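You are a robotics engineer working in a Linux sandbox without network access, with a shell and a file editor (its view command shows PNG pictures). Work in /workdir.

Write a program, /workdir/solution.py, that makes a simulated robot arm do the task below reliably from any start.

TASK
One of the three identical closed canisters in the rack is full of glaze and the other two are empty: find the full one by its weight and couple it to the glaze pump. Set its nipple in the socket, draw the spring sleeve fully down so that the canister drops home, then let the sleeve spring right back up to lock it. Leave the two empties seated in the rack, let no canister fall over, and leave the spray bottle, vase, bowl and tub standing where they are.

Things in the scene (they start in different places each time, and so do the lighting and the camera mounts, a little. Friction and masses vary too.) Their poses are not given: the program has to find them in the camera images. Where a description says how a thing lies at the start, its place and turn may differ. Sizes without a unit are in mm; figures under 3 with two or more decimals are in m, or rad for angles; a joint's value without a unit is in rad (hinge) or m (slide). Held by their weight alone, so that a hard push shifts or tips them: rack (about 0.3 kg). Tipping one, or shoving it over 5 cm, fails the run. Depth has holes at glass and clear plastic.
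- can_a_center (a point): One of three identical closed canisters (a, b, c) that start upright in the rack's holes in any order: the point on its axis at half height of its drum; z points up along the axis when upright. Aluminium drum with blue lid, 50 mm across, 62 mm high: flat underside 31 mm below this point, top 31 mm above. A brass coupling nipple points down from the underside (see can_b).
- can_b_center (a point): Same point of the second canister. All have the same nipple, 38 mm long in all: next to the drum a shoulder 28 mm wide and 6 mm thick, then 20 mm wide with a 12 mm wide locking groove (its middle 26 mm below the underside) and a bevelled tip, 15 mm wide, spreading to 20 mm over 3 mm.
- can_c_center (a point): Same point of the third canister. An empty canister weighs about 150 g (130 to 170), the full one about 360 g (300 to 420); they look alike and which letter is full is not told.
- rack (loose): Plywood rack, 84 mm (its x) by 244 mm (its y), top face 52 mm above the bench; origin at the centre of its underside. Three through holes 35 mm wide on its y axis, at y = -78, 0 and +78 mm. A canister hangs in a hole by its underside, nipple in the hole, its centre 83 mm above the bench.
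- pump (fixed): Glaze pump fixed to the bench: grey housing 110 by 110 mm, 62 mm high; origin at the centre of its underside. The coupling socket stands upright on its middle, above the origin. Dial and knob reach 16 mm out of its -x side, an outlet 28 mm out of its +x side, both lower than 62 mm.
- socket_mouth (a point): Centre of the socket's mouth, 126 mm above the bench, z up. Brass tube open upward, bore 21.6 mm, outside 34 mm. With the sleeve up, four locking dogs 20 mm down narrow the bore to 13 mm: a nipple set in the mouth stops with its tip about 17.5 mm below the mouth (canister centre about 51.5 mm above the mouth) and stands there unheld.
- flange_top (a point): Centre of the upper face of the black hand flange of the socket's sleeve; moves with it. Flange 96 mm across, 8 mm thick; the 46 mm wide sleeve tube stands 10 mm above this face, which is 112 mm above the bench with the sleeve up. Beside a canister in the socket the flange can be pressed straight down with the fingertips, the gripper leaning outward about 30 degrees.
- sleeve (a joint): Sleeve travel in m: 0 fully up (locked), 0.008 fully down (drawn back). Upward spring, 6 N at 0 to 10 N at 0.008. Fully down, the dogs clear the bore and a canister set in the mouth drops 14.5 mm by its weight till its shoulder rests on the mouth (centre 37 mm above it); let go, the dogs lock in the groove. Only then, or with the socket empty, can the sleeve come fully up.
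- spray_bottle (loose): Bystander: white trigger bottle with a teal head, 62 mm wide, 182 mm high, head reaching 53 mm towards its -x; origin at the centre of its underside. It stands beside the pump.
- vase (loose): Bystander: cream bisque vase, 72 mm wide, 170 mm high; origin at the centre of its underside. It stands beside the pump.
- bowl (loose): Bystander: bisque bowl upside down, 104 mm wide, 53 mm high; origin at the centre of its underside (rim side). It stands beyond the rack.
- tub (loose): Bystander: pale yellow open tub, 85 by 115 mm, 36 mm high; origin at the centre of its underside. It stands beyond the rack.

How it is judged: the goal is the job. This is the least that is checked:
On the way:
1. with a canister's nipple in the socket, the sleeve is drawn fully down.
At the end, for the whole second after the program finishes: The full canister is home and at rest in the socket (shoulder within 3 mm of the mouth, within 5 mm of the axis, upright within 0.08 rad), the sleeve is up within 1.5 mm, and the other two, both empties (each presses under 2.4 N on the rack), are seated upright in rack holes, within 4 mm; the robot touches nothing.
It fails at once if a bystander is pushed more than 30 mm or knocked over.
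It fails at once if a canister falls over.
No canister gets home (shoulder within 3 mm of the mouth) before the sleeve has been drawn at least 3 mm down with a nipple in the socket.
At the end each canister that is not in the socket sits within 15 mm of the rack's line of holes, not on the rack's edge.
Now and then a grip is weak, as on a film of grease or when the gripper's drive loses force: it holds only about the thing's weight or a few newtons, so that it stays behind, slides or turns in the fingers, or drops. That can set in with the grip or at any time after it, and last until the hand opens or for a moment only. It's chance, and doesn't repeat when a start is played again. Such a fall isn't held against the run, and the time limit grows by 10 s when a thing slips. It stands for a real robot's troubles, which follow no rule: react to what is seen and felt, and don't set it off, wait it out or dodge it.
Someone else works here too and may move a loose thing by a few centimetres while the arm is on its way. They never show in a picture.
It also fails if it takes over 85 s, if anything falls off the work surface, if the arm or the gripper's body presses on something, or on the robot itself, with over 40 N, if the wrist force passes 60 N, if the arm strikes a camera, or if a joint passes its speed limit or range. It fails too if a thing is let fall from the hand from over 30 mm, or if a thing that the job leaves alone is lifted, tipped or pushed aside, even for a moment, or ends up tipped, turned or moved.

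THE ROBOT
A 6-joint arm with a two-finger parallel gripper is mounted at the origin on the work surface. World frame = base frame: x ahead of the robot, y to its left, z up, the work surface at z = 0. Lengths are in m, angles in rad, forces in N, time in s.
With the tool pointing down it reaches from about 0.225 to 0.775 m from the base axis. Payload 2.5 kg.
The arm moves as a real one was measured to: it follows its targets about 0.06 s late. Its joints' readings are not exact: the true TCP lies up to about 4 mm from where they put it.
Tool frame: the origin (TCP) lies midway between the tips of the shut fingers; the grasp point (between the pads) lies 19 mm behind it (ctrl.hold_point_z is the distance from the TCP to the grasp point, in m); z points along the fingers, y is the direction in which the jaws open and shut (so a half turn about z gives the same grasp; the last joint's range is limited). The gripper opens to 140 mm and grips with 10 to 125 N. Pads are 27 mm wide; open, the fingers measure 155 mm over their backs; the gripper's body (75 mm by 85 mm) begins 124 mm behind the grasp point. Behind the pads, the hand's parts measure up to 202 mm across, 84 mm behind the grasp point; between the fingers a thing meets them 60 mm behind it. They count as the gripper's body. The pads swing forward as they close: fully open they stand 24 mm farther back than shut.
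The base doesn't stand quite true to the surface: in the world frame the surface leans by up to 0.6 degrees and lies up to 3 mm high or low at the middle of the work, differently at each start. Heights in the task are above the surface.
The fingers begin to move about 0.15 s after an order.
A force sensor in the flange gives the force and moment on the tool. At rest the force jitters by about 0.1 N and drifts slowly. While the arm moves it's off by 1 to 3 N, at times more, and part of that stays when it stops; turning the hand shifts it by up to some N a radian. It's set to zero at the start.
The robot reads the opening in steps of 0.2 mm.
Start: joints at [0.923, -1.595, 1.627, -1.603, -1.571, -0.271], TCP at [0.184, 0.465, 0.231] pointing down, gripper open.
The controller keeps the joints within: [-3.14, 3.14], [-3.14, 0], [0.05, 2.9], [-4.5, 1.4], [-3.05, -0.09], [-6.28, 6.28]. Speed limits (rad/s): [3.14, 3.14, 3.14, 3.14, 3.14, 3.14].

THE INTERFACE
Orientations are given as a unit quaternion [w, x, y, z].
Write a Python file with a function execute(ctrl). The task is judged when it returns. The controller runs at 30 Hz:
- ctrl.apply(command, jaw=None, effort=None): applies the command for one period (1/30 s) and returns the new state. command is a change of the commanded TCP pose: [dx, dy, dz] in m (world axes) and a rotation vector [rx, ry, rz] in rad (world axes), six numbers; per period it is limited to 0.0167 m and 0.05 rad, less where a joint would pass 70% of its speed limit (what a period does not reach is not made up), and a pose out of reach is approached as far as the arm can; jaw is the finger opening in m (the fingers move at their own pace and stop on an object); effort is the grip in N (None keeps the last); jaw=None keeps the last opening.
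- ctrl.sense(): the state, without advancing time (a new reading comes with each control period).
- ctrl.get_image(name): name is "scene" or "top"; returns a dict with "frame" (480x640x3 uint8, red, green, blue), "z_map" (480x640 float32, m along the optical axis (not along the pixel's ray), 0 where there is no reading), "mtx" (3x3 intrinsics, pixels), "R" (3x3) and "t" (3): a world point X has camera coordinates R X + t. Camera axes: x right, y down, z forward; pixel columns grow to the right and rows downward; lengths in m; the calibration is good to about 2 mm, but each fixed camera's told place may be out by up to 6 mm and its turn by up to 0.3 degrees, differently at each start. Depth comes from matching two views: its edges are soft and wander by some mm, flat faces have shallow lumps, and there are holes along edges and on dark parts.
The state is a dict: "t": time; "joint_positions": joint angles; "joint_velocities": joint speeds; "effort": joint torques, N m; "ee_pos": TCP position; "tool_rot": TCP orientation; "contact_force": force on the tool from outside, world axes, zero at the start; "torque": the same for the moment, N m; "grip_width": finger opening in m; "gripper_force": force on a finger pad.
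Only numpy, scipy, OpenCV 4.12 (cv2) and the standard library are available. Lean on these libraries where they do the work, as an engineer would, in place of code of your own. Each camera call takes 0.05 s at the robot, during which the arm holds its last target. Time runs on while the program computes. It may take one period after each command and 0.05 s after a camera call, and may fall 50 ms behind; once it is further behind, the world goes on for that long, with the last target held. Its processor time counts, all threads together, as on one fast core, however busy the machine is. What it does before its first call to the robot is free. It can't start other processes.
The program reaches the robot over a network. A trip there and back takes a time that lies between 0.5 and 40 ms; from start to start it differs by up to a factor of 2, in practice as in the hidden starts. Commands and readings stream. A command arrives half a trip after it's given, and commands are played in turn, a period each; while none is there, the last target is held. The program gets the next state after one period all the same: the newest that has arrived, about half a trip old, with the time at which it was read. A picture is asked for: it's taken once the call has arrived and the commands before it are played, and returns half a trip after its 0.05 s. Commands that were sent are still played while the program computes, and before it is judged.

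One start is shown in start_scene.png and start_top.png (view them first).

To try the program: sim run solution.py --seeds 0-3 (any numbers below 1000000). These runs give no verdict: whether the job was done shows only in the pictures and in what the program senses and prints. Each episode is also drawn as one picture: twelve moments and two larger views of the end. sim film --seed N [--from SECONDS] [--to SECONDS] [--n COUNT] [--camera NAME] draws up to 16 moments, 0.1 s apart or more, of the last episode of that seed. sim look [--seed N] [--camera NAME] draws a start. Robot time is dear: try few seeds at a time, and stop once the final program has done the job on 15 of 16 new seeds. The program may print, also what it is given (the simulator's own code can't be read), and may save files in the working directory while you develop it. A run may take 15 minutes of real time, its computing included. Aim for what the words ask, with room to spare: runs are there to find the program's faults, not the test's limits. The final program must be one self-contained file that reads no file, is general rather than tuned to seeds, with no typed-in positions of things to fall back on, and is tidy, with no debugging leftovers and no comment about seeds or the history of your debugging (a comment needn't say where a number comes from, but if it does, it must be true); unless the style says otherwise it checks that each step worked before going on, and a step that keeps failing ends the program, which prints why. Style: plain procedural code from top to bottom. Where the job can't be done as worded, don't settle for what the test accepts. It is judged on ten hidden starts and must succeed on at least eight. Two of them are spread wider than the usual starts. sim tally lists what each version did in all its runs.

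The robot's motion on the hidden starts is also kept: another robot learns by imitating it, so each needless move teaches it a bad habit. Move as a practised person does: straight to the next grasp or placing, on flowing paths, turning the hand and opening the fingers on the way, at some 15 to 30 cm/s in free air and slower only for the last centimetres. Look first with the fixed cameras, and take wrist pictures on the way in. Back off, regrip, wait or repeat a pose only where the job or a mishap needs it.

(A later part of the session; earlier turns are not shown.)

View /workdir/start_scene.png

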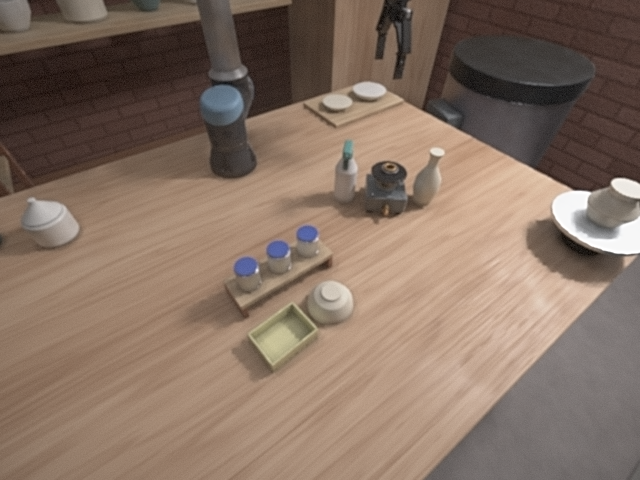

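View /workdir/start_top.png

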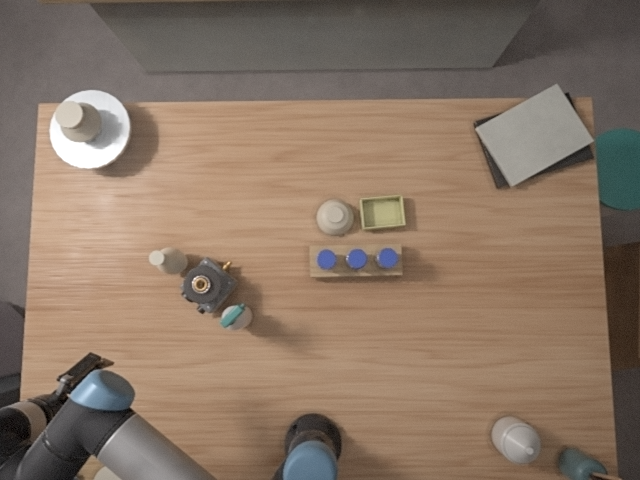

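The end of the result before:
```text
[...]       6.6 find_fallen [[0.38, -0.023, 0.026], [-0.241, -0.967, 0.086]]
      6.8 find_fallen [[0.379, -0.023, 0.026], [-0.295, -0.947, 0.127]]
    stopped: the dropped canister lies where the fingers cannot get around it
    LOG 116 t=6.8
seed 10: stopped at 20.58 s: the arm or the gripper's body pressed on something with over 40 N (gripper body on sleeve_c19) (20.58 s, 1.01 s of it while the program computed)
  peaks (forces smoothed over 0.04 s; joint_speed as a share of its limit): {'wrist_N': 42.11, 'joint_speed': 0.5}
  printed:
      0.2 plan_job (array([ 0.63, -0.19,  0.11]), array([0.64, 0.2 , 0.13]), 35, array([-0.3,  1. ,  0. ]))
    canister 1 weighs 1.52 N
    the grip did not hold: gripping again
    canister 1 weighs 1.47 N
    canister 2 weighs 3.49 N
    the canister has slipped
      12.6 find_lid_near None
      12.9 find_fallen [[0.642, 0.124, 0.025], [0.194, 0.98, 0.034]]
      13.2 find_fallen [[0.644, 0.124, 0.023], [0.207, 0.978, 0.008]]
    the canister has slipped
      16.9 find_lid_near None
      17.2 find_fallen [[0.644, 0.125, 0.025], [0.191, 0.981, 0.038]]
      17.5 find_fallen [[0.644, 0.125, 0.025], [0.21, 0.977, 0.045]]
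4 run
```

```bash
cd /workdir; ls -t pics | head -4; sim film --seed 10 --from 12 --to 20.5 --n 12 --camera top; python3 - <<'E'
import cv2,glob,os
f=max(glob.glob('pics/film_*_7.png'),key=os.path.getmtime);g=max(glob.glob('pics/film_[0-9]*_10.png'),key=os.path.getmtime)
cv2.imwrite('pics/d.png',cv2.vconcat([cv2.imread(f)[675:],cv2.imread(g)]))
E
```

View /workdir/pics/d.png

```text
film_32_10.png
film_32_7.png
film_32_5.png
film_32_4.png
picture: /workdir/pics/part_0_10.png
```

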